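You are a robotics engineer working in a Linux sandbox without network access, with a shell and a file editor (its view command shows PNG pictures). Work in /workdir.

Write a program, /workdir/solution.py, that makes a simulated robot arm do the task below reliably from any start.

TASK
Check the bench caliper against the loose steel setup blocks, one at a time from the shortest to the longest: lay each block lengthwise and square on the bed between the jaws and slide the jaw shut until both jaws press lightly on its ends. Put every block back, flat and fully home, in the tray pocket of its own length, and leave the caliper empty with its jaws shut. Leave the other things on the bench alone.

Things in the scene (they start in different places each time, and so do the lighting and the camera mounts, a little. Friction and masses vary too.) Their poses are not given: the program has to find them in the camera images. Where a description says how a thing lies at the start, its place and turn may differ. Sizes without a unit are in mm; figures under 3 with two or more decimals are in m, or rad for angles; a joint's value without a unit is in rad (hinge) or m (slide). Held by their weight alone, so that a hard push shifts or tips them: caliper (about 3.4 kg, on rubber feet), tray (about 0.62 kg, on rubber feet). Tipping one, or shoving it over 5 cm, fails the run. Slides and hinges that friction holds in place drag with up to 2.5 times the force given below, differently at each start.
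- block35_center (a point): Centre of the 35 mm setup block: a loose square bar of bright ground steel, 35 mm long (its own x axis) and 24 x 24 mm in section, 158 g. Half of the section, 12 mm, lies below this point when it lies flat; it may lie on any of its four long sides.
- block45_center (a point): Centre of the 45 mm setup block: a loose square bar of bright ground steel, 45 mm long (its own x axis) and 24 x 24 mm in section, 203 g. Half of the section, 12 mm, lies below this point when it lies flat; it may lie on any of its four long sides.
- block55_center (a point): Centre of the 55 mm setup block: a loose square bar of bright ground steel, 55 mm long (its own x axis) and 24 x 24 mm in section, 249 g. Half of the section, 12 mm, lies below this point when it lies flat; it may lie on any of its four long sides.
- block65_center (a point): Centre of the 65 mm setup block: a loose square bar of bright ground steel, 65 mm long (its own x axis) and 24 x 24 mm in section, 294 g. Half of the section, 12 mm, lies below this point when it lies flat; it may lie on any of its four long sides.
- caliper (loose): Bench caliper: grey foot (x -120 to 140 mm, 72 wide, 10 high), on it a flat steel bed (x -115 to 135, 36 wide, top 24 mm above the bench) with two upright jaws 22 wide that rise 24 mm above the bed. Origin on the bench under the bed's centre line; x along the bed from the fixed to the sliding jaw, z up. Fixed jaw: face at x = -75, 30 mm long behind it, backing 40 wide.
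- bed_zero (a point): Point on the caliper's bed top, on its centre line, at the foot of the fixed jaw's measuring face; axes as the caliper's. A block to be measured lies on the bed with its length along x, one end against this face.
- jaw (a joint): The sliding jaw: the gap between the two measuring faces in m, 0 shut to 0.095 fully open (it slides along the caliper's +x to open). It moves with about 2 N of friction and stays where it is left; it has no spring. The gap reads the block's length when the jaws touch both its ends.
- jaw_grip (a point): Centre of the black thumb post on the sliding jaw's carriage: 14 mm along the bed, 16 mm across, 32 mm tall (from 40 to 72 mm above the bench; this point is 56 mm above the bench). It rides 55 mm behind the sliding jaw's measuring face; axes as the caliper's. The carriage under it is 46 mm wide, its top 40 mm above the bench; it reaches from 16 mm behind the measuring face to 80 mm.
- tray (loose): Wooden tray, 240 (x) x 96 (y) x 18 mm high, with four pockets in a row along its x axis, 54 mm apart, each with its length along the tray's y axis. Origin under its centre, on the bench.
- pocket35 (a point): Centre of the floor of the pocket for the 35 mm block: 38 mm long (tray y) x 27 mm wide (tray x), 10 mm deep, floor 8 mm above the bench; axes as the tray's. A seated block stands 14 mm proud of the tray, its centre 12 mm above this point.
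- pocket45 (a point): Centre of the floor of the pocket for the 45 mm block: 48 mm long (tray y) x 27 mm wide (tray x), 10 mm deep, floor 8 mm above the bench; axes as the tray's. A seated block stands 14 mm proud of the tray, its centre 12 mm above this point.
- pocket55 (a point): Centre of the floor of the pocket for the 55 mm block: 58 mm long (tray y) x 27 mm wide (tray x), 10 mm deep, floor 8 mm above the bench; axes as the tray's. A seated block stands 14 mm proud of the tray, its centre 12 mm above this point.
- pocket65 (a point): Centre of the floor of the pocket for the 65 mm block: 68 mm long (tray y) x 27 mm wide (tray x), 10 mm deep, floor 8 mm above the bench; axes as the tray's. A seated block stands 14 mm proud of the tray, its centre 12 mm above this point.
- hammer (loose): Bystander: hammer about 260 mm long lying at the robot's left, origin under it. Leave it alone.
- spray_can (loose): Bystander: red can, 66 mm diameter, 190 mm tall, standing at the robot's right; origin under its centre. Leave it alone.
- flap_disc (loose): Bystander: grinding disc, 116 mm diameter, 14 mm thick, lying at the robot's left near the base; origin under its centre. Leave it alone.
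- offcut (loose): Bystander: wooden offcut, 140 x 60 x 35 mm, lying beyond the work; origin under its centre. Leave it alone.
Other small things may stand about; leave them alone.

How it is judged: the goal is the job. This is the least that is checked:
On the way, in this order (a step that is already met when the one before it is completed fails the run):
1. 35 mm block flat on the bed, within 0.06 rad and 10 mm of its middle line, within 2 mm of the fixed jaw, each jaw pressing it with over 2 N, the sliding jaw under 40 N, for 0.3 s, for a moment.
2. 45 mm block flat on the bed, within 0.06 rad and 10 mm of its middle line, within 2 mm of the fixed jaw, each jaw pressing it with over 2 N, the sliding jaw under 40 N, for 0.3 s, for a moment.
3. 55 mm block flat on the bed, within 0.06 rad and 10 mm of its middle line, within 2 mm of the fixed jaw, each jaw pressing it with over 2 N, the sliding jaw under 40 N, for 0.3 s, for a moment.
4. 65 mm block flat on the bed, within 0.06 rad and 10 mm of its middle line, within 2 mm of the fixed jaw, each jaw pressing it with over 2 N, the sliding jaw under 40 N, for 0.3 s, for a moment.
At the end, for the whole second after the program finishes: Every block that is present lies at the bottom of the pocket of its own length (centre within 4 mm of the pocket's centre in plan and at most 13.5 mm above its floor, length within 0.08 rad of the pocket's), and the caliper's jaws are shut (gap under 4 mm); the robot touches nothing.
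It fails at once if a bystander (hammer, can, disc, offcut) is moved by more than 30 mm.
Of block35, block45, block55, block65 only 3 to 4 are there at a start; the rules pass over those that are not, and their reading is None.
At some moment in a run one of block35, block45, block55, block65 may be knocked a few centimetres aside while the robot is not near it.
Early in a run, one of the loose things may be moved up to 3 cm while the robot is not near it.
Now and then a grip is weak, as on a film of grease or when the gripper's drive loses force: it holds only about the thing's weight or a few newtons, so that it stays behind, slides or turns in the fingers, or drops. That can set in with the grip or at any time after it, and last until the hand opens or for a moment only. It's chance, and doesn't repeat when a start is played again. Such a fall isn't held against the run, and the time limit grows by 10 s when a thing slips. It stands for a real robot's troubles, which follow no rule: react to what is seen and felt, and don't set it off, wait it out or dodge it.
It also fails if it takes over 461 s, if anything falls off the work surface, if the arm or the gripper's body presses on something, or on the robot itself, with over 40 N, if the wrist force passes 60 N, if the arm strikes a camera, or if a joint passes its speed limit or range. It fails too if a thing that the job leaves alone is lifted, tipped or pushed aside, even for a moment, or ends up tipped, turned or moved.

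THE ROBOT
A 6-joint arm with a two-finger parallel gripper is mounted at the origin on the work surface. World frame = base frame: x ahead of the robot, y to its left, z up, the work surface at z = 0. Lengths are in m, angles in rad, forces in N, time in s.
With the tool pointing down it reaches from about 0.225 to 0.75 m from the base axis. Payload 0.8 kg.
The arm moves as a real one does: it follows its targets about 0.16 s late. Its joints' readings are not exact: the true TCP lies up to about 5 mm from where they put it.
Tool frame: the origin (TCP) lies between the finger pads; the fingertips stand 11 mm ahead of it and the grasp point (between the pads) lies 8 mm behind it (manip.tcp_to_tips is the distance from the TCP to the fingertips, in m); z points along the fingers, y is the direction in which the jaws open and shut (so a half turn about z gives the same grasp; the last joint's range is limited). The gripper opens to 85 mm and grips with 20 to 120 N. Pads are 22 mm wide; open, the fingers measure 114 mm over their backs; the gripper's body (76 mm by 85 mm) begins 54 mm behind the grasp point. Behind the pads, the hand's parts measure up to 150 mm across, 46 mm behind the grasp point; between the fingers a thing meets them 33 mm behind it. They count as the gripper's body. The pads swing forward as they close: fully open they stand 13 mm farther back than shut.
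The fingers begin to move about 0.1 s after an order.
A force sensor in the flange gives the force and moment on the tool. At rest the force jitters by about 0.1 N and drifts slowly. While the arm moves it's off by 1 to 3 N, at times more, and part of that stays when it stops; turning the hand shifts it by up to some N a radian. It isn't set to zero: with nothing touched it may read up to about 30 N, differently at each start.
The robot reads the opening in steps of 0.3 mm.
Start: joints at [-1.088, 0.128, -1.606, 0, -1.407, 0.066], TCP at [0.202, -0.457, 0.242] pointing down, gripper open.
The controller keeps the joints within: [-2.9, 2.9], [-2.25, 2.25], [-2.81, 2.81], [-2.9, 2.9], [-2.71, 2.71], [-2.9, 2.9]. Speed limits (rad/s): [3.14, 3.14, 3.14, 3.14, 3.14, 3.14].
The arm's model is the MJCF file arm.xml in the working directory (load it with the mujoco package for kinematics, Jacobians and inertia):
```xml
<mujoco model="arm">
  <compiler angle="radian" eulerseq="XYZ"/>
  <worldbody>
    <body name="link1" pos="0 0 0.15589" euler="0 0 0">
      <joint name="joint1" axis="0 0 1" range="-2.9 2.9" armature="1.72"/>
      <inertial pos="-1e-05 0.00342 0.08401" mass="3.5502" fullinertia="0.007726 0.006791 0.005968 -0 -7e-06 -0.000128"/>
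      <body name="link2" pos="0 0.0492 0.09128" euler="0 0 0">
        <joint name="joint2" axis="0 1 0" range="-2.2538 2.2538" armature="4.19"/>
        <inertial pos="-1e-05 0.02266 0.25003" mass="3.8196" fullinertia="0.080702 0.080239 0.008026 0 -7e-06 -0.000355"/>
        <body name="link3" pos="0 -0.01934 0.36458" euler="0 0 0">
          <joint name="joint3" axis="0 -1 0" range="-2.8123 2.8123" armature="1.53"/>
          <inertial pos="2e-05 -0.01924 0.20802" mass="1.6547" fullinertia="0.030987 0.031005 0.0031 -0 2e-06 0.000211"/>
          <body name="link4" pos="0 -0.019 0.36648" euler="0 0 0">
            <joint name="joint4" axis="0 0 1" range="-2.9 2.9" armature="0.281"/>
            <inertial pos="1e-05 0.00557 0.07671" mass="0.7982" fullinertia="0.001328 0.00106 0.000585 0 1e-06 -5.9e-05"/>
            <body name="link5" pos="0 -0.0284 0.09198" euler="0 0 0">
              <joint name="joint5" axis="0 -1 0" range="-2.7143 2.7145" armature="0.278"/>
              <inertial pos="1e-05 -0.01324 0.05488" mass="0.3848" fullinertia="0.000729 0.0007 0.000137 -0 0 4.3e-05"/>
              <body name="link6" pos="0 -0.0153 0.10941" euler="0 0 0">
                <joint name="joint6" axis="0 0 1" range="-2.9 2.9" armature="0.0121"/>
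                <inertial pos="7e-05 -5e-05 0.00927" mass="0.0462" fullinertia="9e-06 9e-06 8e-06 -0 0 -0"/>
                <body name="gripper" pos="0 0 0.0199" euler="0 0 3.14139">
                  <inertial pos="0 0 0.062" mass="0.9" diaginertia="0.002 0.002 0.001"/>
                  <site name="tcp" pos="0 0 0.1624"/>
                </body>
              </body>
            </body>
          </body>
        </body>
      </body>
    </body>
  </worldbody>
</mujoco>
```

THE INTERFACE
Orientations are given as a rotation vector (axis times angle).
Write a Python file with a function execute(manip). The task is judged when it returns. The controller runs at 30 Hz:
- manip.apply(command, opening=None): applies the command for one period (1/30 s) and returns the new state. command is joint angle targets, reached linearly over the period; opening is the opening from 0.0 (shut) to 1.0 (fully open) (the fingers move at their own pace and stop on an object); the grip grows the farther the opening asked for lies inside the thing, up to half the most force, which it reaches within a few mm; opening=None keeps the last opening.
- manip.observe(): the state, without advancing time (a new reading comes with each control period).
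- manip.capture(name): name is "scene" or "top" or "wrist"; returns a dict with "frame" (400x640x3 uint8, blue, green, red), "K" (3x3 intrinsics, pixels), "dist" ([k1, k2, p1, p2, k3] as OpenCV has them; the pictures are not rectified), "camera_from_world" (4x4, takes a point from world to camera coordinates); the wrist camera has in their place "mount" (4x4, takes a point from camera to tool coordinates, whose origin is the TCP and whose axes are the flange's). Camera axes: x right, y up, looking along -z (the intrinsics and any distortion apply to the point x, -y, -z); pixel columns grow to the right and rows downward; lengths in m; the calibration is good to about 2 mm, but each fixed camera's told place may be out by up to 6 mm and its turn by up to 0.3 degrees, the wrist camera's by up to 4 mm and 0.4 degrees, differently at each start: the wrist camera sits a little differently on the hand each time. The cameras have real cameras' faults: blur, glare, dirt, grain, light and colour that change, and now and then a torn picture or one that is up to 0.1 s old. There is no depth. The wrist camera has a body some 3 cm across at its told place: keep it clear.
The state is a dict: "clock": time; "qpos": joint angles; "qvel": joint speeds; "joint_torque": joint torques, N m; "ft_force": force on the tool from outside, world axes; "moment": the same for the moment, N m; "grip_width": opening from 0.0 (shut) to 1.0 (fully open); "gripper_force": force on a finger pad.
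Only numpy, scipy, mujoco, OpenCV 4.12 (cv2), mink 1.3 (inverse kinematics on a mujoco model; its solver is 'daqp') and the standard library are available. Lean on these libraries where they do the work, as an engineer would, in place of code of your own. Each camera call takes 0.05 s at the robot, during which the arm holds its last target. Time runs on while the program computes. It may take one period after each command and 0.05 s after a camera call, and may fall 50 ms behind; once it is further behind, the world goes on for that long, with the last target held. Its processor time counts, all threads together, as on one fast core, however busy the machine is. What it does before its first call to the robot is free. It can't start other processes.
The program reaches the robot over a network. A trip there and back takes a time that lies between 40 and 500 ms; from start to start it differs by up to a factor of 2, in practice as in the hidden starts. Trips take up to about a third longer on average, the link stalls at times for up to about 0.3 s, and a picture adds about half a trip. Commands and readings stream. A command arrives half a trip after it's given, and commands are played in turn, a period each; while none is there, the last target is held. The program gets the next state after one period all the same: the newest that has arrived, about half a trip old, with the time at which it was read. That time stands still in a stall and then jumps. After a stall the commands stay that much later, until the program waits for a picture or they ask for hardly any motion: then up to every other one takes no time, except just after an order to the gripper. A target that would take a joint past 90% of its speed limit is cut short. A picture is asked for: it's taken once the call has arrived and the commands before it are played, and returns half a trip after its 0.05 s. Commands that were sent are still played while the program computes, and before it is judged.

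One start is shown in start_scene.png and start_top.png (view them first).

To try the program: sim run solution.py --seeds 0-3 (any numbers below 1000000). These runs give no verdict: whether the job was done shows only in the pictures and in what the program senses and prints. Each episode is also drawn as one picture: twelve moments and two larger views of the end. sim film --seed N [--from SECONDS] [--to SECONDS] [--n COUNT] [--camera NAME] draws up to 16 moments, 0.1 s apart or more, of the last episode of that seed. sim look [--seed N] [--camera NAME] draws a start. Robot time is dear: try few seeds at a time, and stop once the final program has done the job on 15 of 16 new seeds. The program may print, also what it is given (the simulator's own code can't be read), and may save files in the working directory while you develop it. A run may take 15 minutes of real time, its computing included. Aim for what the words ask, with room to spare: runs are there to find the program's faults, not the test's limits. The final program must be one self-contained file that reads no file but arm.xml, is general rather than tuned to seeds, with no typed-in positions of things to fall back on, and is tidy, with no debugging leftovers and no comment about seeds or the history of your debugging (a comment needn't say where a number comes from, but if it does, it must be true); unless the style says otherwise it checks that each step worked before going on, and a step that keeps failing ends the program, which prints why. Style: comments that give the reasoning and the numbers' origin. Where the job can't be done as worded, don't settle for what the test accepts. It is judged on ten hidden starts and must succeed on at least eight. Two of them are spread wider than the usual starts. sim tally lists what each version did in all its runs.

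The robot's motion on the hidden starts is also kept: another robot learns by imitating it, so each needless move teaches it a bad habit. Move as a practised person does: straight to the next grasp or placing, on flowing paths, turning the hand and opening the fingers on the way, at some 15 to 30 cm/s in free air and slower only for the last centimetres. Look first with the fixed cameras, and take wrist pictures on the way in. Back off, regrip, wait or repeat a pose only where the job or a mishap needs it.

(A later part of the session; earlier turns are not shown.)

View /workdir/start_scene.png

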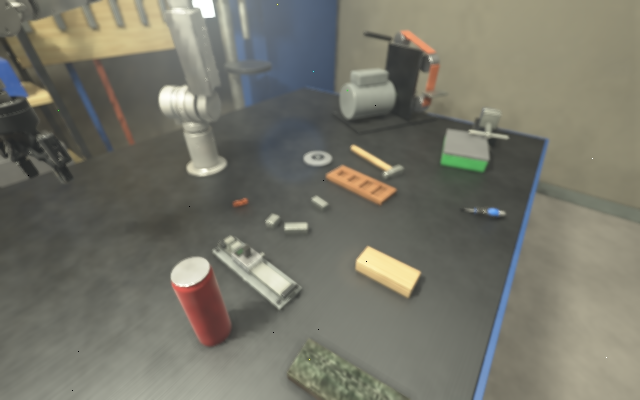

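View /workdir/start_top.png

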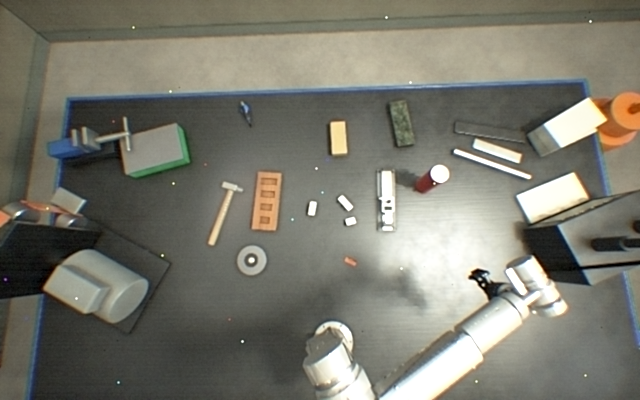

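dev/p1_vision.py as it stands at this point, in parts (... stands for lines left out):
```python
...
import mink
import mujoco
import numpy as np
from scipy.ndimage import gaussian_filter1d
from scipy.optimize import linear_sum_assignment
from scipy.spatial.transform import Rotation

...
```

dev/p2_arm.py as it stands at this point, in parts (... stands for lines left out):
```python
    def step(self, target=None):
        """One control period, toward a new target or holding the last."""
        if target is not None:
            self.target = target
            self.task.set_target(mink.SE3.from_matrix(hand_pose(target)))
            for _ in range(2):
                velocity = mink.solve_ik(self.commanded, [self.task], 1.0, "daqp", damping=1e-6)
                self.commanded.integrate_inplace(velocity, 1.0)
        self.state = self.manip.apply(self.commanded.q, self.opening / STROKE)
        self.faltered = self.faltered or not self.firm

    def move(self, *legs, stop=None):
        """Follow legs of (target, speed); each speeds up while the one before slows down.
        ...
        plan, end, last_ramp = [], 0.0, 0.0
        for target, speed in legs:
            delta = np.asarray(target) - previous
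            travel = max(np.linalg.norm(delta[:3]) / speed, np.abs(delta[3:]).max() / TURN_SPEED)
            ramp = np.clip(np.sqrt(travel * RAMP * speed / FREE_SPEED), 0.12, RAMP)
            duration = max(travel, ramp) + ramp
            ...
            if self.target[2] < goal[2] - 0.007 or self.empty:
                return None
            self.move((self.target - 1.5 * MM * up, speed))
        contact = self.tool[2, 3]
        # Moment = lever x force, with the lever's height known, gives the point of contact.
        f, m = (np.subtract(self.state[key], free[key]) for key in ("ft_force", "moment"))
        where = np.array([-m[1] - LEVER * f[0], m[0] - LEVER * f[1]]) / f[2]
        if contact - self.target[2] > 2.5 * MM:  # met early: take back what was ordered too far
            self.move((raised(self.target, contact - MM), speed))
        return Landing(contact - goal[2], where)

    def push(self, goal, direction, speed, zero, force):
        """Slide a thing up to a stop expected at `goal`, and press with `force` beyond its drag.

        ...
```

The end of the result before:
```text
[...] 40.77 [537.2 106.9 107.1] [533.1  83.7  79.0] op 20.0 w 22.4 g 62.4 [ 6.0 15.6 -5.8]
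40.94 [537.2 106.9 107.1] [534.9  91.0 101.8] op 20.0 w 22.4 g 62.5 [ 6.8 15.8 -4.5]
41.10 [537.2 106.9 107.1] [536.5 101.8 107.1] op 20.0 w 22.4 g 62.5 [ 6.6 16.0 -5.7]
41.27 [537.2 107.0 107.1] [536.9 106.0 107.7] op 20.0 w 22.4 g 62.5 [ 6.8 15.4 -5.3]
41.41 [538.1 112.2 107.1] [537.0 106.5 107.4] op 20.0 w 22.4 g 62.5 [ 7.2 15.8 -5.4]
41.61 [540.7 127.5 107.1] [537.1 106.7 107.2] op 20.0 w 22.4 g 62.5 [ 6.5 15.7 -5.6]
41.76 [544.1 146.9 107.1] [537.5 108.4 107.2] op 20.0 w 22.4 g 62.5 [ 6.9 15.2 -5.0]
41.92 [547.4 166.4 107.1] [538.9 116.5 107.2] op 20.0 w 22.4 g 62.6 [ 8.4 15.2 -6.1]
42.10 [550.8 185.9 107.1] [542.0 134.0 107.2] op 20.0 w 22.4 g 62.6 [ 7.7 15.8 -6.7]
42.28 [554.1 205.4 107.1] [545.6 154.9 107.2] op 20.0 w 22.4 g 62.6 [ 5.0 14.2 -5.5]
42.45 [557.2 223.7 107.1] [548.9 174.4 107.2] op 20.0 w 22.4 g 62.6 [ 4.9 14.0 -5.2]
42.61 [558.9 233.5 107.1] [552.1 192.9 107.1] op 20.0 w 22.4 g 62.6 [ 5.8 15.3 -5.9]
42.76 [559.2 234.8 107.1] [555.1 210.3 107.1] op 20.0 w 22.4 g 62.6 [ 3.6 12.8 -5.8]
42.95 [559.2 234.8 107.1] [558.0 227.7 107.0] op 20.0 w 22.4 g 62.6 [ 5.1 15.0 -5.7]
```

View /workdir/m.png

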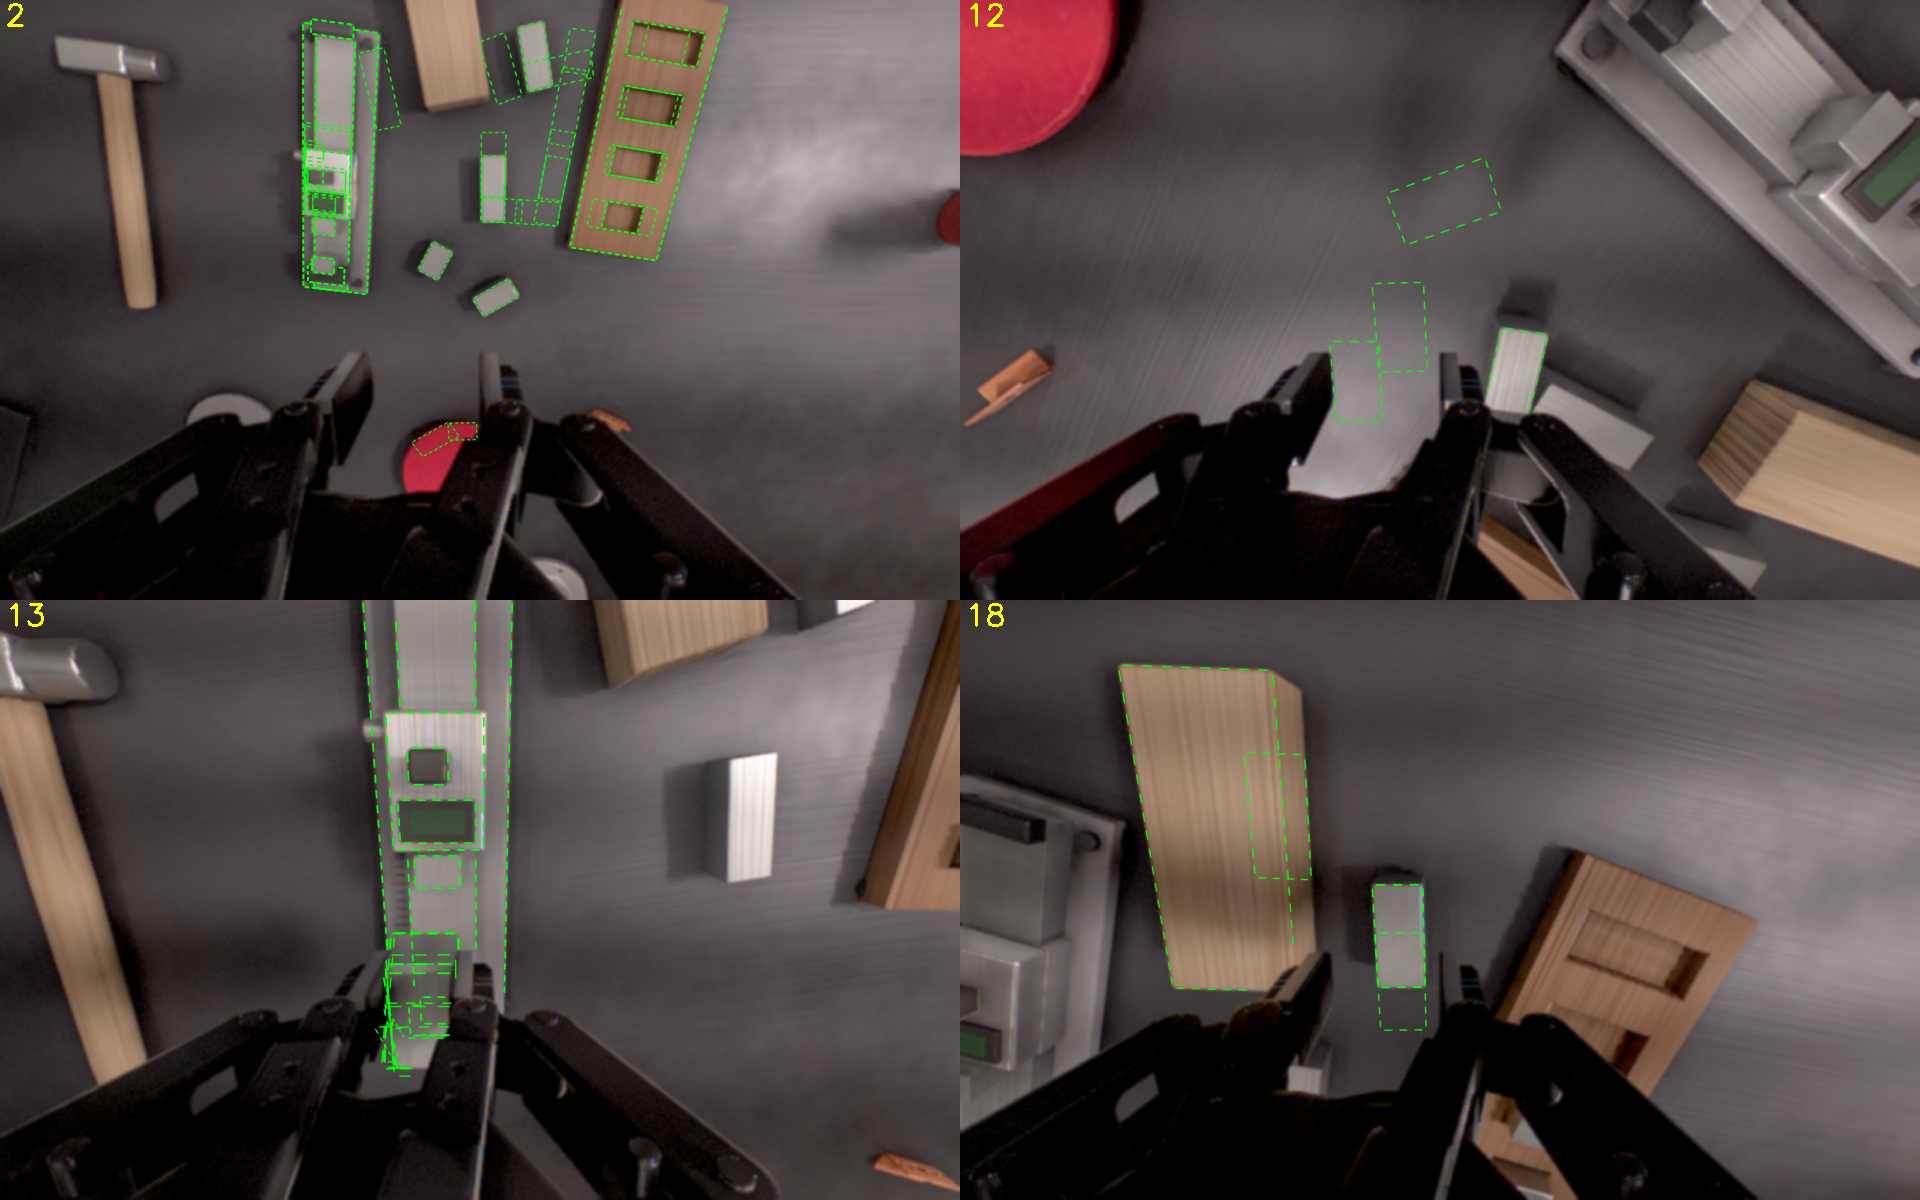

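```bash
cd /workdir/dev; python - <<'E'
from ed import F
f=F('p1_vision.py')
f.t='''"""Check a bench caliper against loose setup blocks, then put the blocks in their tray.

The fixed cameras (4 mm a pixel) find things roughly. The wrist camera, which
calibrates its place on the finger pads, fits edge models to each thing just
before the hand goes down on it. Landings and the pressure on the jaw are felt
with the force sensor. Every step is checked; after a mishap the block is found
again and the work goes on from whatever state it is in.
"""
'''+f.t
f.rep("from scipy.ndimage import gaussian_filter1d\n","")
f=F('p2_arm.py')
f.rep('''            self.target = target
''','''            self.target, before = target, self.commanded.q
''')
f.rep('''velocity, 1.0)
        self.state''','''velocity, 1.0)
            most = 2.7 * PERIOD  # near a singularity, stay under the joints' 3.14 rad/s
            self.commanded.update(np.clip(self.commanded.q, before - most, before + most))
        self.state''')
f.rep("np.abs(delta[3:]).max() / TURN_SPEED)","np.abs(delta[3:]) @ [1, 2] / TURN_SPEED)")
f.rep("            travel = max(np.linalg.norm(delta[:3]) / speed, np.abs(delta[3:]) @ [1, 2] / TURN_SPEED)\n","            turn = abs(delta[3]) + 2 * abs(delta[4])  # leaning takes more of the wrist joints\n            travel = max(np.linalg.norm(delta[:3]) / speed, turn / TURN_SPEED)\n")
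f.between("        contact = self.tool[2, 3]","    def push",'''        contact = self.tool[2, 3]
        if contact - self.target[2] > 2.5 * MM:  # met early: take back what was ordered too far
            self.move((raised(self.target, contact - MM), speed))
        # Moment = lever x force, with the lever's height known, gives the point of contact.
        f, m = (np.subtract(self.state[key], free[key]) for key in ("ft_force", "moment"))
        where = np.array([-m[1] - LEVER * f[0], m[0] - LEVER * f[1]]) / max(f[2], 1.0)
        return Landing(contact - goal[2], where)

''')
f=F('p3_bench.py')
f.rep("- self.caliper[3], np.pi)) < 0.07)","- self.caliper[3], np.pi)) < 0.045)")
f.rep("HALF_TURN, 0.0025, z, count=20","HALF_TURN, 0.003, z, count=20")
f.rep('''        self.evidence = evidence''','''            # The blocks belong between caliper and tray; the hammer's steel head lies
            # outside and got up to 0.8 in trials, where true blocks got 1.2 or more.
            if not self.between(place[min(place)].p):
                row *= 0.5
        self.evidence = evidence''')
f.rep("column] > 0.45","column] > 0.55")
f.between("    def farthest","    def survey",'''    def between(self, point):
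        return (point[1] - self.caliper[1]) * (point[1] - self.tray[1]) < 0

    def farthest(self):
        """x of the farthest thing that the overview has to show."""
        return max([self.caliper[0] + 0.07] + [fit.p[0] + 0.04 for fit in self.proposals[0]
                                               if fit.support > 0.65 and self.between(fit.p)])

''')
f.between("        starts = [self.tray]","    def fit_caliper",'''        # A tray can be mistaken end for end, but not once it holds a block.
        starts = [self.tray[:4]] + [[x, y, self.tray[2], wrap(yaw + flip)]
                                    for flip in ([0] if seated else [0, np.pi])]
        sigma = [0.005, 0.005, height_prior(view), 0.03, TILT, TILT]
        fit = stay_or_move([fit_model(view, tray_model, [*start, 0, 0], sigma, wood=True,
                                      blockers=full) for start in starts])
        good = self.accept(view, fit)
        if good:
            self.tray = fit.p
        return good

    def accept(self, view, fit):
        """Judge a fit of tray or caliper, and learn the bench's level from a good one."""
        good = fit.support > 0.55 and fit.seen > 0.15  # on the wrong thing it stays under 0.4
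        if good and height_prior(view) > FIXED and fit.sigma[2] < 0.7 * MM:
            self.levels_seen.append(fit.p[2])
        return good

''')
f.rep('''class Bench:''','''def stay_or_move(fits):
    """The first fit, which starts from the known pose, unless another is clearly better."""
    best = max(fits, key=merit)
    return best if merit(best) > merit(fits[0]) + 0.04 else fits[0]


class Bench:''')
f.between("        fit = self.fit_caliper(view, self.caliper","    def is_steel",'''        fits = [self.fit_caliper(view, self.caliper, gap_known, blockers)]
        for guess in [self.caliper] if guesses is None else guesses:
            start = self.search_caliper(view, guess, gap_known)
            fits.append(self.fit_caliper(view, start, gap_known, blockers))
            if merit(fits[-1]) > 0.7:
                break
        fit = stay_or_move(fits)
        good = self.accept(view, fit)
        if good:
            self.caliper = fit.p
        return good

''')
f.rep('''        if caliper < 0.03:
            self.see_caliper(view, gap_known=False)''','''        if caliper < 0.07:
            self.see_caliper(view, gap_known=caliper > 0)''')
f.between("    def see_block","    def afloat",'''    def see_block(self, view, size, radius, near=None, least=0.55):
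        """Update a block that lies flat, at its place or within `radius` of it (or of `near`)."""
        p = self.blocks[size]
        places = search([view], [block_shape(size)], p[:2] if near is None else near, radius,
                        HALF_TURN, 0.0015, p[2], count=3 if radius > 0.06 else 1)
        starts = [p[:4]] + [(x, y, p[2], yaw) for _, x, y, yaw, _ in places]
        fits = [self.fit_block(view, level_block(*start, size)) for start in starts]
        fits = [f for f in fits if merit(f) > least and abs(self.afloat(f.p, size)) < 0.005]
        if fits:
            self.blocks[size] = max(fits, key=merit).p
            self.doubtful.discard(size)
        return bool(fits)

    def see_neighbours(self, view, size):
        """Another block may have been knocked to where the fingers want to go."""
        here = self.blocks[size][:2]
        for other, p in self.blocks.items():
            if other > size and np.hypot(*(p[:2] - here)) < 0.14:
                self.see_block(view, other, 0.055, here, least=0.7)

''')
f.rep('''            self.blocks[size] = self.resting(''','''            if np.abs(p[4:6]).max() < 0.1:  # within the error of a tilt from one picture
                p[4:6] = 0
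            self.blocks[size] = self.resting(''')
f=F('p4_job.py')
f.between("            # Taken leaning 55","        else:\n            # A pocket",'''            # Taken leaning 55 degrees back and put down leaning 35 forward, it ends up
            # lying; the uneven split keeps the camera 7 cm above the bench. Leaning
            # sideways is preferred: toward the base lies the wrist's singularity.
            options = [(4 * abs(np.cos(p[3] + turn - np.arctan2(p[1], p[0]))), turn, 0,
                        size * MM / 2 - 0.0175, OPEN, np.radians(-55)) for turn in (0, np.pi / 2)]
''')
f.between("        self.hover_over(size)\n        view = self.look()\n        self.bench.see_surr","    def pick(",'''        bench = self.bench
        for _ in range(2):  # far from the middle of the picture, an end may have been hidden
            expected = bench.blocks[size][:2].copy()
            self.hover_over(size)
            view = self.look()
            bench.see_surroundings(view, expected, self.seated)
            if not bench.see_block(view, size, 0.08):
                break
            if np.hypot(*(bench.blocks[size][:2] - expected)) < 0.025:
                bench.see_neighbours(view, size)
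                return
            print(f"{size} mm block: it has been moved.")
        print(f"{size} mm block: not where it was.")
        self.find_again(size, wide=True)

''')
f.between("    def advance",None,'''    def advance(self, size):
        """Take a block through its next stage, from whatever state it is in."""
        bench = self.bench
        just_seen = size in self.lost
        if just_seen:
            self.find_again(size)
            self.lost.discard(size)
        measured, on_bed = size in self.measured, bench.on_bed(size)
        # The gap it takes to lift the block out of the caliper, or to lay it in.
        needed = size * MM + (0.003 if on_bed else ROOM - 0.004)
        if measured and bench.in_pocket(size):
            self.seated.add(size)
        elif on_bed and not measured:
            self.measure(size)
        elif (on_bed or not measured) and bench.gap < needed:
            self.take_post()
            self.open_jaw(size * MM + ROOM)
            self.check_opened()
        else:
            if not just_seen and not (on_bed and self.astride):
                self.approach(size)
            self.pick(size)
            if measured:
                self.put_in_pocket(size)
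            else:
                self.lay_on_bed(size)

    def recount(self):
        """A block may have been knocked out of the tray since; any in doubt is looked at once."""
        gone = self.seated & self.bench.empty_pockets(self.look_from("top")) - self.recounted
        if gone:
            print(f"The top camera misses {sorted(gone)} mm in the tray.")
        self.recounted |= gone
        self.seated -= gone
        self.lost |= gone
        return not gone

    def run(self):
        self.survey()
        print("survey", self.bench.caliper, self.bench.tray, self.camera.shift, self.bench.doubtful, np.sort(self.bench.evidence.max(1))[::-1][:6], sorted(self.bench.blocks))  # DBG
        mishaps, shut = Counter(), False
        while True:
            size = min(set(self.bench.blocks) - self.seated, default=None)
            try:
                if size is not None:
                    self.advance(size)
                elif not shut:
                    self.shut_caliper()
                    shut = True
                elif self.recount():
                    return
            except Phantom:
                print(f"There is no {size} mm block after all.")
                del self.bench.blocks[size]
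            except Mishap as mishap:
                print(f"{size} mm block: {mishap}." if size else f"Caliper: {mishap}.")
                self.let_go(size)
                self.arm.pause(0.2)
                self.astride = False
                mishaps[size] += 1
                if mishaps[size] >= ATTEMPTS:
                    raise


def execute(manip):
    job = Job(manip)
    try:
        job.run()
        print(f"Checked and put away: {sorted(job.seated)} mm. The caliper is shut.")
    except Mishap as mishap:
        print(f"Giving up: {mishap}.")
        job.travel(raised(job.arm.target, max(job.arm.target[2], CARRY)))
''')
f.rep('''                print(f"There is no {size} mm block after all.")
                del bench.blocks[size]
                return
''','''                raise Phantom
''')
f.rep("self.measured, self.seated = set(), set()","self.measured, self.seated, self.recounted = set(), set(), set()")
f.rep("ATTEMPTS = 7 ","ATTEMPTS = 8 ")
f.rep("        self.measured.add(size)\n","        print(f\"{size} mm block: pressed between the jaws with {pressure():.1f} N.\")\n        self.measured.add(size)\n")
f=F('p3_bench.py')
f.rep('''FRONT = np''','''class Phantom(Exception):
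    """What the first pictures took for a block is not there."""


FRONT = np''')
E
cat >> build.sh <<'E'
grep -v '# DBG$' dev/sol.py > solution.py
E
cd ..; sh dev/build.sh; awk 'length>100{print FILENAME":"FNR": "$0}' solution.py; python dev/t4.py r1 r2 r3 r4 r5 r6 r7 r8 r9 r11 r12 | awk '/^r/{k=0} {k++} k==2||k==6||k==7' | cut -c1-150; sed -n '/^# What is known/,$p' solution.py
```

```text
solution.py:600:         self.entry, self.opening = self.opening, size - 0.004  # a few mm inside gives the full force
solution.py:770:         return level_block(x, y, self.level + POCKET_FLOOR + SIDE / 2, self.tray[3] + np.pi / 2, size)
solution.py:793:         wood = redness([(px, side * 0.036, TRAY_TOP) for px in (-0.1, -0.054, 0) for side in (-1, 1)])
solution.py:796:         shares = {size: (min(redness([(px + dx, py, POCKET_FLOOR + SIDE) for py in (-0.006, 0, 0.006)])
solution.py:920:                 row += weight * (2 * merit(fit) - 1) * np.exp(-0.5 * miss**2) * (error / spread)**0.5
solution.py:1211:         near, yaw = bench.blocks[size][:2].copy(), self.hand_yaw(bench.blocks[size], bench.blocks[size][3])
solution.py:1222:             above *= np.clip(np.hypot(*above), 0.27, 0.78 - 0.3 * height) / np.hypot(*above)  # in reach
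solution.py:1295:                               [0.0005 + 0.004 * abs(pitch), 0.0004, 0.003, 0.005, 0.1, FIXED, 0.0007],
  True [0.6458 0.1904 0.     0.1877 0.0001 0.0059 0.0183] [ 0.5096 -0.3135  0.     -0.0308 -0.0058 -0.0189] 1.62 0.74 [35, 45, 65] set()
     [0.01 0.09 0.19 0.1 ] [0.7454 0.1586] {2: (55.2, 0.75, 1.0)}
     [0.11 0.13 0.06 0.01] [0.7683 0.1633] {2: (41.8, 0.69, 1.0)}
  True [ 0.6611 -0.1472  0.      0.1393 -0.0071 -0.0081  0.0641] [ 0.4983  0.2602 -0.      0.1093 -0.0006 -0.0032] 1.38 0.71 [35, 45, 65] set()
     [0.35 0.   0.   0.  ] [0.6476 0.4294] {0: (34.5, 0.9, 0.81)}
     [0.12 0.04 0.   0.  ] [0.6912 0.0344] {1: (37.6, 0.61, 1.0)}
  True [ 0.5528  0.3124  0.      0.0423 -0.003   0.0026  0.0068] [ 0.4848 -0.2293  0.     -0.135  -0.0025 -0.0175] 1.54 0.68 [35, 45, 55, 65] set()
     [0.13 1.77 0.36 0.03] [0.6683 0.1501] {0: (45.2, 0.98, 1.0), 1: (47.4, 0.96, 1.0), 2: (47.0, 0.91, 1.0)}
     [0.   0.03 0.16 0.27] [0.6423 0.2608] {2: (63.5, 0.85, 1.0)}
  True [ 0.5848 -0.213   0.     -0.1614 -0.0025 -0.0009  0.0233] [ 0.5648  0.2056  0.     -0.1197 -0.0014  0.0063] 1.55 0.7 [35, 45, 55, 65] set()
     [0.29 1.81 0.21 0.03] [0.6113 0.0245] {0: (44.5, 0.99, 1.0), 1: (42.5, 0.98, 1.0), 2: (46.4, 0.94, 1.0)}
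     [0.   0.23 0.42 0.01] [ 0.2939 -0.0787] {1: (51.2, 0.95, 1.0)}
  True [ 0.5845  0.197  -0.     -0.0823  0.0025 -0.0002  0.0052] [ 0.5043 -0.2273  0.     -0.1844 -0.0015 -0.0157] 1.29 0.66 [35, 45, 55, 65] set()
     [1.58 0.05 0.   0.  ] [0.6173 0.0327] {0: (35.0, 0.99, 1.0), 1: (34.9, 0.98, 1.0)}
     [0.26 0.16 0.   0.  ] [0.7044 0.3689] {0: (35.0, 0.61, 1.0), 1: (40.7, 0.85, 0.88), 2: (25.0, 0.72, 1.0)}
  True [ 0.5825 -0.3003  0.     -0.0467 -0.0015 -0.0036  0.0162] [ 0.615   0.1925 -0.     -0.0548  0.002   0.0088] 1.63 0.76 [35, 45, 55, 65] set()
     [1.75 0.35 0.08 0.01] [0.4543 0.1067] {0: (34.4, 0.99, 1.0), 1: (36.0, 0.98, 1.0), 2: (41.1, 0.88, 1.0)}
     [0.2  0.02 0.   0.  ] [0.3104 0.3986] {1: (35.5, 0.81, 1.0)}
  True [ 0.4753  0.2696  0.     -0.0978  0.0031  0.0033  0.0477] [ 0.4674 -0.2041  0.      0.1305  0.0079 -0.0153] 1.53 0.76 [35, 45, 55, 65] set()
     [1.8  0.25 0.02 0.  ] [0.5987 0.0992] {0: (35.2, 0.99, 1.0), 1: (36.6, 0.97, 1.0), 2: (35.3, 0.86, 1.0)}
     [0.22 0.13 0.03 0.  ] [0.6604 0.3722] {1: (37.1, 0.77, 0.88), 2: (41.2, 0.74, 1.0)}
  True [ 0.6055 -0.2379  0.      0.118  -0.006  -0.0094  0.0577] [ 0.5567  0.2008 -0.     -0.0462 -0.0061  0.0053] 1.42 0.79 [35, 45, 65] set()
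     [0.19 0.16 0.01 0.  ] [0.6846 0.2988] {0: (33.4, 0.61, 1.0), 1: (42.2, 0.76, 1.0), 2: (34.2, 0.64, 1.0)}
     [0.17 0.02 0.   0.  ] [ 0.7046 -0.1247] {0: (66.6, 0.5, 1.0), 2: (27.2, 0.84, 0.81)}
  True [ 0.5703  0.2905 -0.      0.1161 -0.0054  0.0021  0.0833] [ 0.5975 -0.2082  0.      0.1644 -0.0004 -0.0196] 1.56 0.75 [35, 45, 55, 65] set()
     [0.14 0.11 1.46 0.12] [0.6066 0.0041] {0: (54.7, 0.99, 1.0), 1: (57.0, 0.92, 1.0), 2: (35.7, 0.76, 0.62)}
     [0.   0.18 0.47 0.01] [ 0.3057 -0.076 ] {1: (51.9, 0.94, 1.0)}
  True [ 0.4459 -0.26    0.     -0.1831 -0.0098 -0.0109  0.0793] [ 0.5462  0.1678 -0.     -0.1394 -0.0025  0.0031] 1.62 0.83 [35, 45, 55, 65] set()
     [1.27 0.18 0.02 0.  ] [ 0.4373 -0.0769] {0: (35.4, 0.99, 1.0), 2: (35.8, 0.92, 1.0)}
     [0.07 0.2  0.09 0.01] [0.4953 0.0044] {1: (45.8, 0.87, 0.39)}
  True [ 0.5995  0.2293  0.     -0.1235 -0.0031  0.0042  0.023 ] [ 0.6418 -0.0817  0.     -0.1516 -0.0074  0.0036] 1.81 0.8 [35, 45, 55, 65] set()
     [0.06 1.67 0.43 0.17] [0.476  0.0631] {0: (46.0, 0.99, 1.0), 1: (45.7, 0.99, 1.0), 2: (54.8, 0.95, 1.0)}
     [0.   0.   0.02 0.13] [0.5234 0.1828] {2: (74.1, 0.8, 1.0)}
# What is known about the things on the bench
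# ---------------------------------------------------------------------------
class Mishap(Exception):
    """A step did not work, but may if it is tried again."""


class Phantom(Exception):
    """What the first pictures took for a block is not there."""


FRONT = np.array([0.49, 0.0])    # middle of the arm's reach (0.225 to 0.75 m), straight ahead
GAPS = np.arange(0, MAX_GAP + 0.002, 0.004)
HALF_TURN = np.arange(-np.pi / 2, np.pi / 2, np.pi / 24)
TILT = 0.007                     # rad by which joint and mount errors tilt the seen bench
FIXED = 1e-5                     # prior of a parameter that a fit must not change


def height_prior(view):
    """Only a close picture gives a thing's height better than the joints' 5 mm do."""
    return 0.003 if view.eye[2] < 0.3 else FIXED


def merit(fit):
    """Ranks fits: an outline of which little is visible proves less."""
    return fit.support * min(1.0, 0.6 + 0.5 * fit.seen)


def stay_or_move(fits):
    """The first fit, which starts from the known pose, unless another is clearly better."""
    best = max(fits, key=merit)
    return best if merit(best) > merit(fits[0]) + 0.04 else fits[0]


class Bench:
    """Poses of caliper, tray, blocks and offcut, in the frame the joint readings give.

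    That frame is up to 5 mm off, but by nearly the same amount over a short
    move, so a thing seen by the wrist camera just before is met accurately.
    """

    def __init__(self, top, scene):
        fixed = [top, scene]
        self.blocks = {}       # size -> block_model parameters
        self.upright = set()   # blocks that came to stand on end
        self.doubtful = set()  # blocks that the first pictures did not prove
        self.refuted = []      # places where the fingers found no block
        self.level = 0.0       # the bench's height, which is the same all over within 1 mm
        self.levels_seen = []
        yaws = np.arange(-np.pi / 2, np.pi / 2, 0.07)
        _, x, y, yaw, _ = search(fixed, [tray_shape()[:1]], FRONT, 0.42, yaws, 0.006,
                                 plane="wood")[0]
        self.tray = np.array([x, y, 0, yaw, 0, 0])
        taken = [footprint(*tray_model(self.tray), 0.012)]
        _, x, y, yaw, _ = search(fixed, [offcut_model([])[0]], FRONT + [0.2, 0], 0.3,
                                 HALF_TURN, 0.005, plane="red", avoid=taken)[0]
        self.offcut = np.array([x, y, 0, yaw])
        taken.append(footprint(*offcut_model(self.offcut)))
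        # The hammer's handle is a long bright bar too: the wrist camera will decide.
        self.caliper_guesses = [np.array([x, y, 0, yaw, 0, 0, MAX_GAP / 2]) for _, x, y, yaw, _ in
                                search(fixed, [caliper_shape(0)[:2]], FRONT, 0.4, yaws, 0.005,
                                       plane="blue", count=8, avoid=taken)]
        self.caliper = self.caliper_guesses[0]
        self.proposals = [self.propose_blocks(view, taken) for view in fixed]

    @property
    def gap(self):
        return self.caliper[6]

    def block(self, size):
        return (upright_model if size in self.upright else block_model)(self.blocks[size])

    def furniture(self):
        return [caliper_model(self.caliper), tray_model(self.tray), offcut_model(self.offcut)]

    def obstacles(self, size):
        return self.furniture() + [self.block(s) for s in self.blocks if s != size]

    def update_level(self):
        """Adopt the level seen from close up. Only with an empty hand: as long as
        picking and placing assume the same level, its error cancels."""
        if self.levels_seen:
            change = np.mean(self.levels_seen) - self.level
            self.level += change
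            for p in self.blocks.values():
                p[2] += change

    def on_caliper(self, x, z):
        """World point above the bed's centre line, x from the fixed measuring face."""
        return raised(transform(pose(*self.caliper[:6]), [FIXED_FACE + x, 0, z]), self.level + z)

    def seat(self, size):
        """Block parameters of a block that is fully home."""
        x, y, _ = transform(pose(*self.tray), [POCKET_X[size], 0, TRAY_TOP])
        return level_block(x, y, self.level + POCKET_FLOOR + SIDE / 2, self.tray[3] + np.pi / 2, size)

    def on_bed(self, size):
        """Whether a block lies between the jaws well enough for them to square it up."""
        p = self.blocks[size]
        x, y, z = transform(np.linalg.inv(pose(*self.caliper[:6])), p[:3])
        return (size not in self.upright and 0 < x - FIXED_FACE < self.gap and abs(y) < 0.004
                and abs(z - BED_TOP - SIDE / 2) < 0.005 and np.abs(p[4:6]).max() < 0.12
                and abs(wrap(p[3] - self.caliper[3], np.pi)) < 0.045)

    def in_pocket(self, size):
        error = self.blocks[size] - self.seat(size)
        # A block caught on the rim lies 5 mm too high at its centre, or more.
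        return (size not in self.upright and np.hypot(*error[:2]) < 0.004 and error[2] < 0.0035
                and abs(wrap(error[3], np.pi)) < 0.1 and np.abs(error[4:6]).max() < 0.12)

    def empty_pockets(self, top):
        """Pockets in which the top camera sees the tray's own wood in place of steel."""
        _, x, y, yaw, _ = search([top], [tray_shape()[:1]], self.tray[:2], 0.02,
                                 [self.tray[3]], 0.002, -TRAY_TOP / 4, "wood")[0]

        def redness(points):
            return np.median(top.redness(transform(pose(x, y, 0, yaw), points)))
        wood = redness([(px, side * 0.036, TRAY_TOP) for px in (-0.1, -0.054, 0) for side in (-1, 1)])
        grey = redness([(px, side * 0.07, 0) for px in (-0.1, 0, 0.1) for side in (-1, 1)])
        # The tray's place in this picture is good to a pixel or so: take the greyest of three.
        shares = {size: (min(redness([(px + dx, py, POCKET_FLOOR + SIDE) for py in (-0.006, 0, 0.006)])
                             for dx in (-0.005, 0, 0.005)) - grey) / max(wood - grey, 0.2)
                  for size, px in POCKET_X.items()}
        return {size for size, share in shares.items() if share > 0.7}

    def see_tray(self, view, seated=()):
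        """Update the tray from a wrist picture; it may have been moved by 3 cm."""
        _, x, y, yaw, _ = search([view], [tray_shape()], self.tray[:2], 0.045,
                                 self.tray[3] + np.linspace(-0.2, 0.2, 11), 0.0025,
                                 self.tray[2], "red")[0]
        # Seated blocks are drawn oversize, to cover the rims of their pockets too.
        full = [([(-s / 2 - 4, s / 2 + 4, -16, 16, -12, 13, 0)], pose(*self.seat(s)[:6]))
                for s in seated]
        # A tray can be mistaken end for end, but not once it holds a block.
        starts = [self.tray[:4]] + [[x, y, self.tray[2], wrap(yaw + flip)]
                                    for flip in ([0] if seated else [0, np.pi])]
        sigma = [0.005, 0.005, height_prior(view), 0.03, TILT, TILT]
        fit = stay_or_move([fit_model(view, tray_model, [*start, 0, 0], sigma, wood=True,
                                      blockers=full) for start in starts])
        good = self.accept(view, fit)
        if good:
            self.tray = fit.p
        return good

    def accept(self, view, fit):
        """Judge a fit of tray or caliper, and learn the bench's level from a good one."""
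        good = fit.support > 0.55 and fit.seen > 0.15  # on the wrong thing it stays under 0.4
        if good and height_prior(view) > FIXED and fit.sigma[2] < 0.7 * MM:
            self.levels_seen.append(fit.p[2])
        return good

    def fit_caliper(self, view, start, gap_known, blockers=()):
        gaps = [start[6]]
        if not gap_known:
            gaps.append(GAPS[search([view], [caliper_shape(g)[5:] for g in GAPS], start[:2], 0.002,
                                    [start[3]], 0.002, start[2])[0][4]])
        sigma = [0.003, 0.003, height_prior(view), 0.02, TILT, TILT, FIXED if gap_known else 0.006]
        return max((fit_model(view, caliper_model, [*start[:4], 0, 0, gap], sigma,
                              blockers=blockers) for gap in gaps), key=merit)

    def search_caliper(self, view, near, gap_known):
        """Where the caliper stands within 4.5 cm and 0.15 rad of `near`."""
        shape = caliper_shape(near[6])[:None if gap_known else 5]
        _, x, y, yaw, _ = search([view], [shape], near[:2], 0.045,
                                 near[3] + np.linspace(-0.15, 0.15, 11), 0.0025, near[2])[0]
        return np.array([x, y, near[2], yaw, 0, 0, near[6]])

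    def see_caliper(self, view, gap_known, blockers=(), guesses=None):
        """Update the caliper from a wrist picture; it may have been moved by 3 cm.

        From above the bed a carried block hides the fixed jaw. The carriage then
        places the caliper lengthwise, which takes a gap known from before.
        """
        fits = [self.fit_caliper(view, self.caliper, gap_known, blockers)]
        for guess in [self.caliper] if guesses is None else guesses:
            start = self.search_caliper(view, guess, gap_known)
            fits.append(self.fit_caliper(view, start, gap_known, blockers))
            if merit(fits[-1]) > 0.7:
                break
        fit = stay_or_move(fits)
        good = self.accept(view, fit)
        if good:
            self.caliper = fit.p
        return good

    def is_steel(self, view, p, height=SIDE):
        """Steel is as grey as the bench, which fills the less red part of any picture."""
        points = transform(pose(*p[:6]), [[x, 0, height / 2] for x in (-0.007, 0, 0.007)])
        grey = np.percentile(view.planes["wood"][:240:8, ::8], 35)
        return abs(np.median(view.redness(points)) - grey) < 0.3

    def propose_blocks(self, view, taken):
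        """Fits of whatever looks like a block on the bench, within the arm's reach."""
        z = self.level + SIDE / 2
        fits = [fit_model(view, block_model, level_block(x, y, z, yaw, SIZES[i]),
                          [0.004, 0.004, FIXED, 0.1, FIXED, FIXED, 0.012, 0.002 * view.eye[2]],
                          (3, 2, 2))
                for _, x, y, yaw, i in search([view], [block_shape(s) for s in SIZES], FRONT, 0.34,
                                              HALF_TURN, 0.003, z, count=20, avoid=taken)
                if 0.225 < np.hypot(x, y) < 0.8]
        return [fit for fit in fits if merit(fit) > 0.5 and self.is_steel(view, fit.p)]

    def between(self, point):
        return (point[1] - self.caliper[1]) * (point[1] - self.tray[1]) < 0
< truncated lines 245-619 >
..., bench = self.arm, self.bench
        grasp, zero = self.plan_grasp(size), arm.force

        def bumped():
            return arm.force[2] - zero[2] > 10
        arm.opening = grasp.opening
        above = raised(grasp.target, arm.target[2])
        self.lost.add(size)
        legs = [(above, FREE_SPEED), (grasp.target, NEAR_SPEED)]
        if grasp.room < 0.003 or not grasp.square:
            # In a tight spot the last 20 mm are slow enough to stop on a bump.
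            legs[1:] = [(raised(above, grasp.target[2] + 0.02), NEAR_SPEED),
                        (grasp.target, min(0.012, 0.004 / arm.delay))]
        if not arm.move(*legs, stop=bumped):
            arm.move((above, FREE_SPEED))
            raise Mishap("the fingers came down on something")
        if self.astride:
            bench.see_block(self.check_opened(), size, 0.004)
        if not arm.grip(grasp.width):
            if arm.empty:
                bench.refuted.append(bench.blocks[size][:3].copy())
            raise Mishap("the grip on the block did not take")
        in_hand = np.linalg.inv(arm.tool @ POINT_DOWN) @ pose(*bench.blocks[size][:6])
        self.held = np.r_[in_hand[:3, 3] * [1, 0, 1], 0, 0, 0]  # the pads centre and square it
        if not grasp.square:
            self.set_aside(size)
            raise Mishap("the block lay awkwardly and was moved into the open")

    def see_held(self, view, size):
        """Measure the block's pose in the fingers; tells whether it has slid or turned."""
        if not self.still_holding(size):
            raise Mishap("the block slipped out of the fingers")
        hand, start = self.arm.tool @ POINT_DOWN, np.r_[self.held, 0]

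        def held_model(p):
            return block_shape(size, swell=p[6] / MM), hand @ pose(*p[:6])
        fit = fit_model(view, held_model, start, [0.001, 0.0004, FIXED, 0.005, 0.01, FIXED, 0.0007])
        # To this camera a block that has sunk 4 mm looks as if it were 2 mm farther forward.
        suspect = self.arm.faltered or fit.support < 0.6 or abs(fit.p[0] - start[0]) > 0.0018
        if suspect:
            fits = [fit_model(view, held_model, start + [0, 0, -sag, 0, pitch, 0, 0],
                              [0.0005 + 0.004 * abs(pitch), 0.0004, 0.003, 0.005, 0.1, FIXED, 0.0007],
                              (8, 4, 2))
                    for sag in (0, 0.005, 0.01) for pitch in (0, -0.3, 0.3, -0.7, 0.7)]
            fit = max(fits, key=lambda fit: merit(fit) - 0.2 * abs(fit.p[4]))
        if fit.support > 0.45:
            self.held = fit.p[:6]
        view.blockers.append((block_shape(size, 26, swell=2), hand @ pose(*self.held)))
        return suspect

    # ---- putting down ----

    def lower(self, size, goal, slow):
        """Set the carried block down at `goal`; returns the Landing, or None."""
        landing = self.arm.land(goal, NEAR_SPEED, slow)
        if not self.still_holding(size):
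            raise Mishap("the block slipped out of the fingers")
        return landing

    def insert(self, size, goal, slow):
        """Lower the block into its place; if it meets an edge, step away from that edge."""
        arm = self.arm
        for _ in range(3):
            landing = self.lower(size, goal, slow)
            if landing is None:
                return False
            if landing.high < 0.006:  # a pocket's rim is at 10 mm, a jaw's top at 24
                return True
            print(f"{size} mm block: met an edge {landing.high / MM:.0f} mm above its place.")
            arm.move((raised(arm.target, goal[2] + landing.high + 0.003), NEAR_SPEED))
            arm.wait(arm.delay + 0.1)
            # Less than the 1.5 mm of play, so that the opposite rim is not met in turn.
            goal = goal - np.r_[1.3 * MM * landing.where / np.linalg.norm(landing.where), 0, 0, 0]
            slow = max(slow, landing.high + 0.003)
        return False

    def let_go(self, size):
        """Open the fingers; a block still in them is now where the hand has it."""
        arm = self.arm
        if self.held is not None and not arm.empty:
            centre = transform(arm.tool @ POINT_DOWN, self.held[:3])
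            self.bench.blocks[size] = level_block(*centre, arm.target[3], size)
            self.bench.upright.discard(size)
        self.held = None
        self.bench.update_level()
        arm.opening = max(arm.opening, arm.entry)  # no wider than there was room for

    def set_aside(self, size):
        """Put a badly held block down on the nearest free spot, to take it afresh from there."""
        arm, bench = self.arm, self.bench

        def appeal(spot):  # the open fingers reach at most 55 mm from the block's centre
            room = clearance([spot[:3]], bench.obstacles(size))
            return min(room, 0.058) - 0.02 * np.hypot(*(spot[:2] - arm.target[:2]))
        spot = max(self.clear_spots, key=appeal)
        yaw, pitch = arm.target[3], arm.target[4] + np.pi / 2 * (size in bench.upright)
        centre = [*spot[:2], bench.level + SIDE / 2]
        goal = np.r_[centre - transform(pose(yaw=yaw, pitch=pitch), self.held[:3]), yaw, pitch]
        if arm.empty or not self.travel(raised(goal, bench.level + CARRY),
                                        stop=lambda: not self.still_holding(size)):
            raise Mishap("the block slipped out of the fingers")
        arm.wait(arm.delay)  # for a force reading at rest
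        slow = 0.008 + size * MM / 2 * max(abs(np.sin(self.held[4])), 0.3)  # an end may hang low
        if self.lower(size, goal, slow) is None:
            self.lower(size, goal, slow)
        self.let_go(size)

    def deliver(self, size, goal, hover, see_target, slow):
        """Carry the block to goal() and set it down there, slowly for the last `slow` metres.

        Block and target are seen in one picture, so that the camera's errors cancel.
        """
        arm = self.arm
        self.carry(size, raised(goal(), self.bench.level + hover))
        for _ in range(2):
            view = self.look()
            slipped = self.see_held(view, size)
            if not arm.firm or abs(self.held[4]) > 0.1 or self.held[2] < -0.018:
                trouble = "the block turned or slid in the fingers"
                break
            if not see_target(view):
                trouble = "the place for the block was not recognised"
                continue
            if self.insert(size, goal(), slow + 0.008 * slipped):
                self.let_go(size)
                arm.opening = OPEN
                return
            trouble = "the block did not get down into its place"
            arm.move((raised(arm.target, self.bench.level + hover), NEAR_SPEED))
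        self.set_aside(size)
        raise Mishap(trouble)

    def lay_on_bed(self, size):
        bench = self.bench

        def goal():
            centre = bench.on_caliper(LAY_CLEAR + size * MM / 2, BED_TOP + SIDE / 2)
            return self.carrying_to(centre, self.caliper_yaw)

        # The jaws' tops are passed at speed: they are 5 mm or more to the side.
        self.deliver(size, goal, CARRY, lambda view: bench.see_caliper(view, True), 0.003)
        bench.blocks[size][2] = bench.level + BED_TOP + SIDE / 2
        self.look_until(lambda view: bench.see_block(view, size, 0.006) and bench.on_bed(size),
                        "the block does not lie square on the bed")
        self.lost.discard(size)
        self.astride = True

    def put_in_pocket(self, size):
        bench = self.bench

        def goal():
            seat = bench.seat(size)
            return self.carrying_to(seat[:3], self.hand_yaw(seat, seat[3]))

        # Slow from 2 mm above the rim, which is 10 mm above the floor.
        self.deliver(size, goal, TRAY_HOVER, lambda view: bench.see_tray(view, self.seated), 0.012)
        bench.blocks[size][2] = bench.seat(size)[2]
        self.look_until(lambda view: bench.see_block(view, size, 0.006) and bench.in_pocket(size),
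                        "the block is not fully home")
        self.lost.discard(size)

    # ---- the caliper's jaw ----

    def take_post(self):
        """Grip the thumb post; returns the force sensor's reading from just before."""
        arm, bench = self.arm, self.bench
        if self.astride:  # the post passes between the open fingers, so there's no need to go over
            post = self.at_post(bench.gap)
            legs = [(raised(arm.target, post[2] + 0.002), FREE_SPEED), (post, FREE_SPEED)]
        else:
            self.travel(raised(self.at_post(bench.gap), bench.level + CARRY))
            arm.opening = OPEN
            self.see_gap()
            post = self.at_post(bench.gap)
            legs = [(raised(post, arm.target[2]), NEAR_SPEED), (post, NEAR_SPEED)]
        zero = arm.force
        if not arm.move(*legs, stop=lambda: np.linalg.norm(arm.force - zero) > 15):
            raise Mishap("the fingers met something on the way to the thumb post")
        self.astride = True
        if not arm.grip(POST_WIDTH):
            raise Mishap("the grip on the thumb post did not take")
        return zero

    def see_gap(self):
        bench = self.bench
        lying = [bench.block(size) for size in bench.blocks if bench.on_bed(size)]
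        guesses = [] if self.astride else None  # nothing gets moved while the hand is there
        return self.look_until(lambda view: bench.see_caliper(view, False, lying, guesses),
                               "the caliper was not recognised")

    def open_jaw(self, gap):
        """With the post in hand, slide the jaw to `gap` and let go."""
        arm = self.arm
        # Against the drag the jaw stays about 1.5 mm short of the hand's order.
        arm.move((self.at_post(gap + 1.5 * MM), SLIDE_SPEED))
        arm.pause(0.15)  # the arm follows later than the fingers
        arm.release(OPEN)
        self.bench.caliper[6] = gap

    def check_opened(self):
        """See that the jaw went along with the hand, whose travel gives the gap best."""
        bench, travelled = self.bench, self.bench.gap
        view = self.see_gap()
        excess = bench.gap - travelled
        if abs(excess) > 0.004:
            raise Mishap("the thumb post slipped in the fingers")
        bench.caliper[:3] += excess * pose(yaw=bench.caliper[3])[:3, 0]
        bench.caliper[6] = travelled
        return view

    def close_jaw(self, gap):
        """Slide the jaw up against a stop expected at `gap`; returns a gauge of the pressure."""
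        zero = self.take_post()
        inward = -pose(*self.bench.caliper[:6])[:3, 0]
        goal = self.at_post(gap)
        pressure = self.arm.push(goal, inward, SLIDE_SPEED, zero, PRESS)
        self.bench.caliper[6] = gap
        if pressure is None:
            raise Mishap("the jaw did not stop where it should")
        # Here the gap is known exactly, so the next one is counted from here.
        self.bench.caliper[:3] += (self.arm.tool[:3, 3] - goal[:3]) @ inward * inward
        return pressure

    def measure(self, size):
        """Close the jaws on the block, then open them wide enough for the next one."""
        arm, bench = self.arm, self.bench
        try:
            pressure = self.close_jaw(size * MM)
        except Mishap:
            if not arm.faltered:  # the grip was sound, so the block may be to blame
                self.lost.add(size)
            raise
        # The 0.3 s asked for are seen through; the report's delay adds to them.
        if arm.wait(0.35, until=lambda: pressure() < 0.65 * PRESS):
            raise Mishap("the pressure on the block did not hold")
        print(f"{size} mm block: pressed between the jaws with {pressure():.1f} N.")
        self.measured.add(size)
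        centre = bench.on_caliper(size * MM / 2, BED_TOP + SIDE / 2)
        bench.blocks[size] = level_block(*centre, bench.caliper[3], size)
        following = min((s for s in bench.blocks if s > size), default=size)
        self.open_jaw(following * MM + ROOM)

    def shut_caliper(self):
        arm, bench = self.arm, self.bench
        self.close_jaw(0.0)
        arm.release(OPEN)
        self.travel(raised(arm.target, bench.level + CARRY + 0.02))
        self.see_gap()
        if bench.gap > 0.003:
            raise Mishap("the jaws are not shut")

    # ---- the whole ----

    def advance(self, size):
        """Take a block through its next stage, from whatever state it is in."""
        bench = self.bench
        just_seen = size in self.lost
        if just_seen:
            self.find_again(size)
            self.lost.discard(size)
        measured, on_bed = size in self.measured, bench.on_bed(size)
        # The gap it takes to lift the block out of the caliper, or to lay it in.
        needed = size * MM + (0.003 if on_bed else ROOM - 0.004)
        if measured and bench.in_pocket(size):
            self.seated.add(size)
        elif on_bed and not measured:
            self.measure(size)
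        elif (on_bed or not measured) and bench.gap < needed:
            self.take_post()
            self.open_jaw(size * MM + ROOM)
            self.check_opened()
        else:
            if not just_seen and not (on_bed and self.astride):
                self.approach(size)
            self.pick(size)
            if measured:
                self.put_in_pocket(size)
            else:
                self.lay_on_bed(size)

    def recount(self):
        """A block may have been knocked out of the tray since; any in doubt is looked at once."""
        gone = self.seated & self.bench.empty_pockets(self.look_from("top")) - self.recounted
        if gone:
            print(f"The top camera misses {sorted(gone)} mm in the tray.")
        self.recounted |= gone
        self.seated -= gone
        self.lost |= gone
        return not gone

    def run(self):
        self.survey()
        mishaps, shut = Counter(), False
        while True:
            size = min(set(self.bench.blocks) - self.seated, default=None)
            try:
                if size is not None:
                    self.advance(size)
                elif not shut:
                    self.shut_caliper()
                    shut = True
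                elif self.recount():
                    return
            except Phantom:
                print(f"There is no {size} mm block after all.")
                del self.bench.blocks[size]
            except Mishap as mishap:
                print(f"{size} mm block: {mishap}." if size else f"Caliper: {mishap}.")
                self.let_go(size)
                self.arm.pause(0.2)
                self.astride = False
                mishaps[size] += 1
                if mishaps[size] >= ATTEMPTS:
                    raise


def execute(manip):
    job = Job(manip)
    try:
        job.run()
        print(f"Checked and put away: {sorted(job.seated)} mm. The caliper is shut.")
    except Mishap as mishap:
        print(f"Giving up: {mishap}.")
        job.travel(raised(job.arm.target, max(job.arm.target[2], CARRY)))
```

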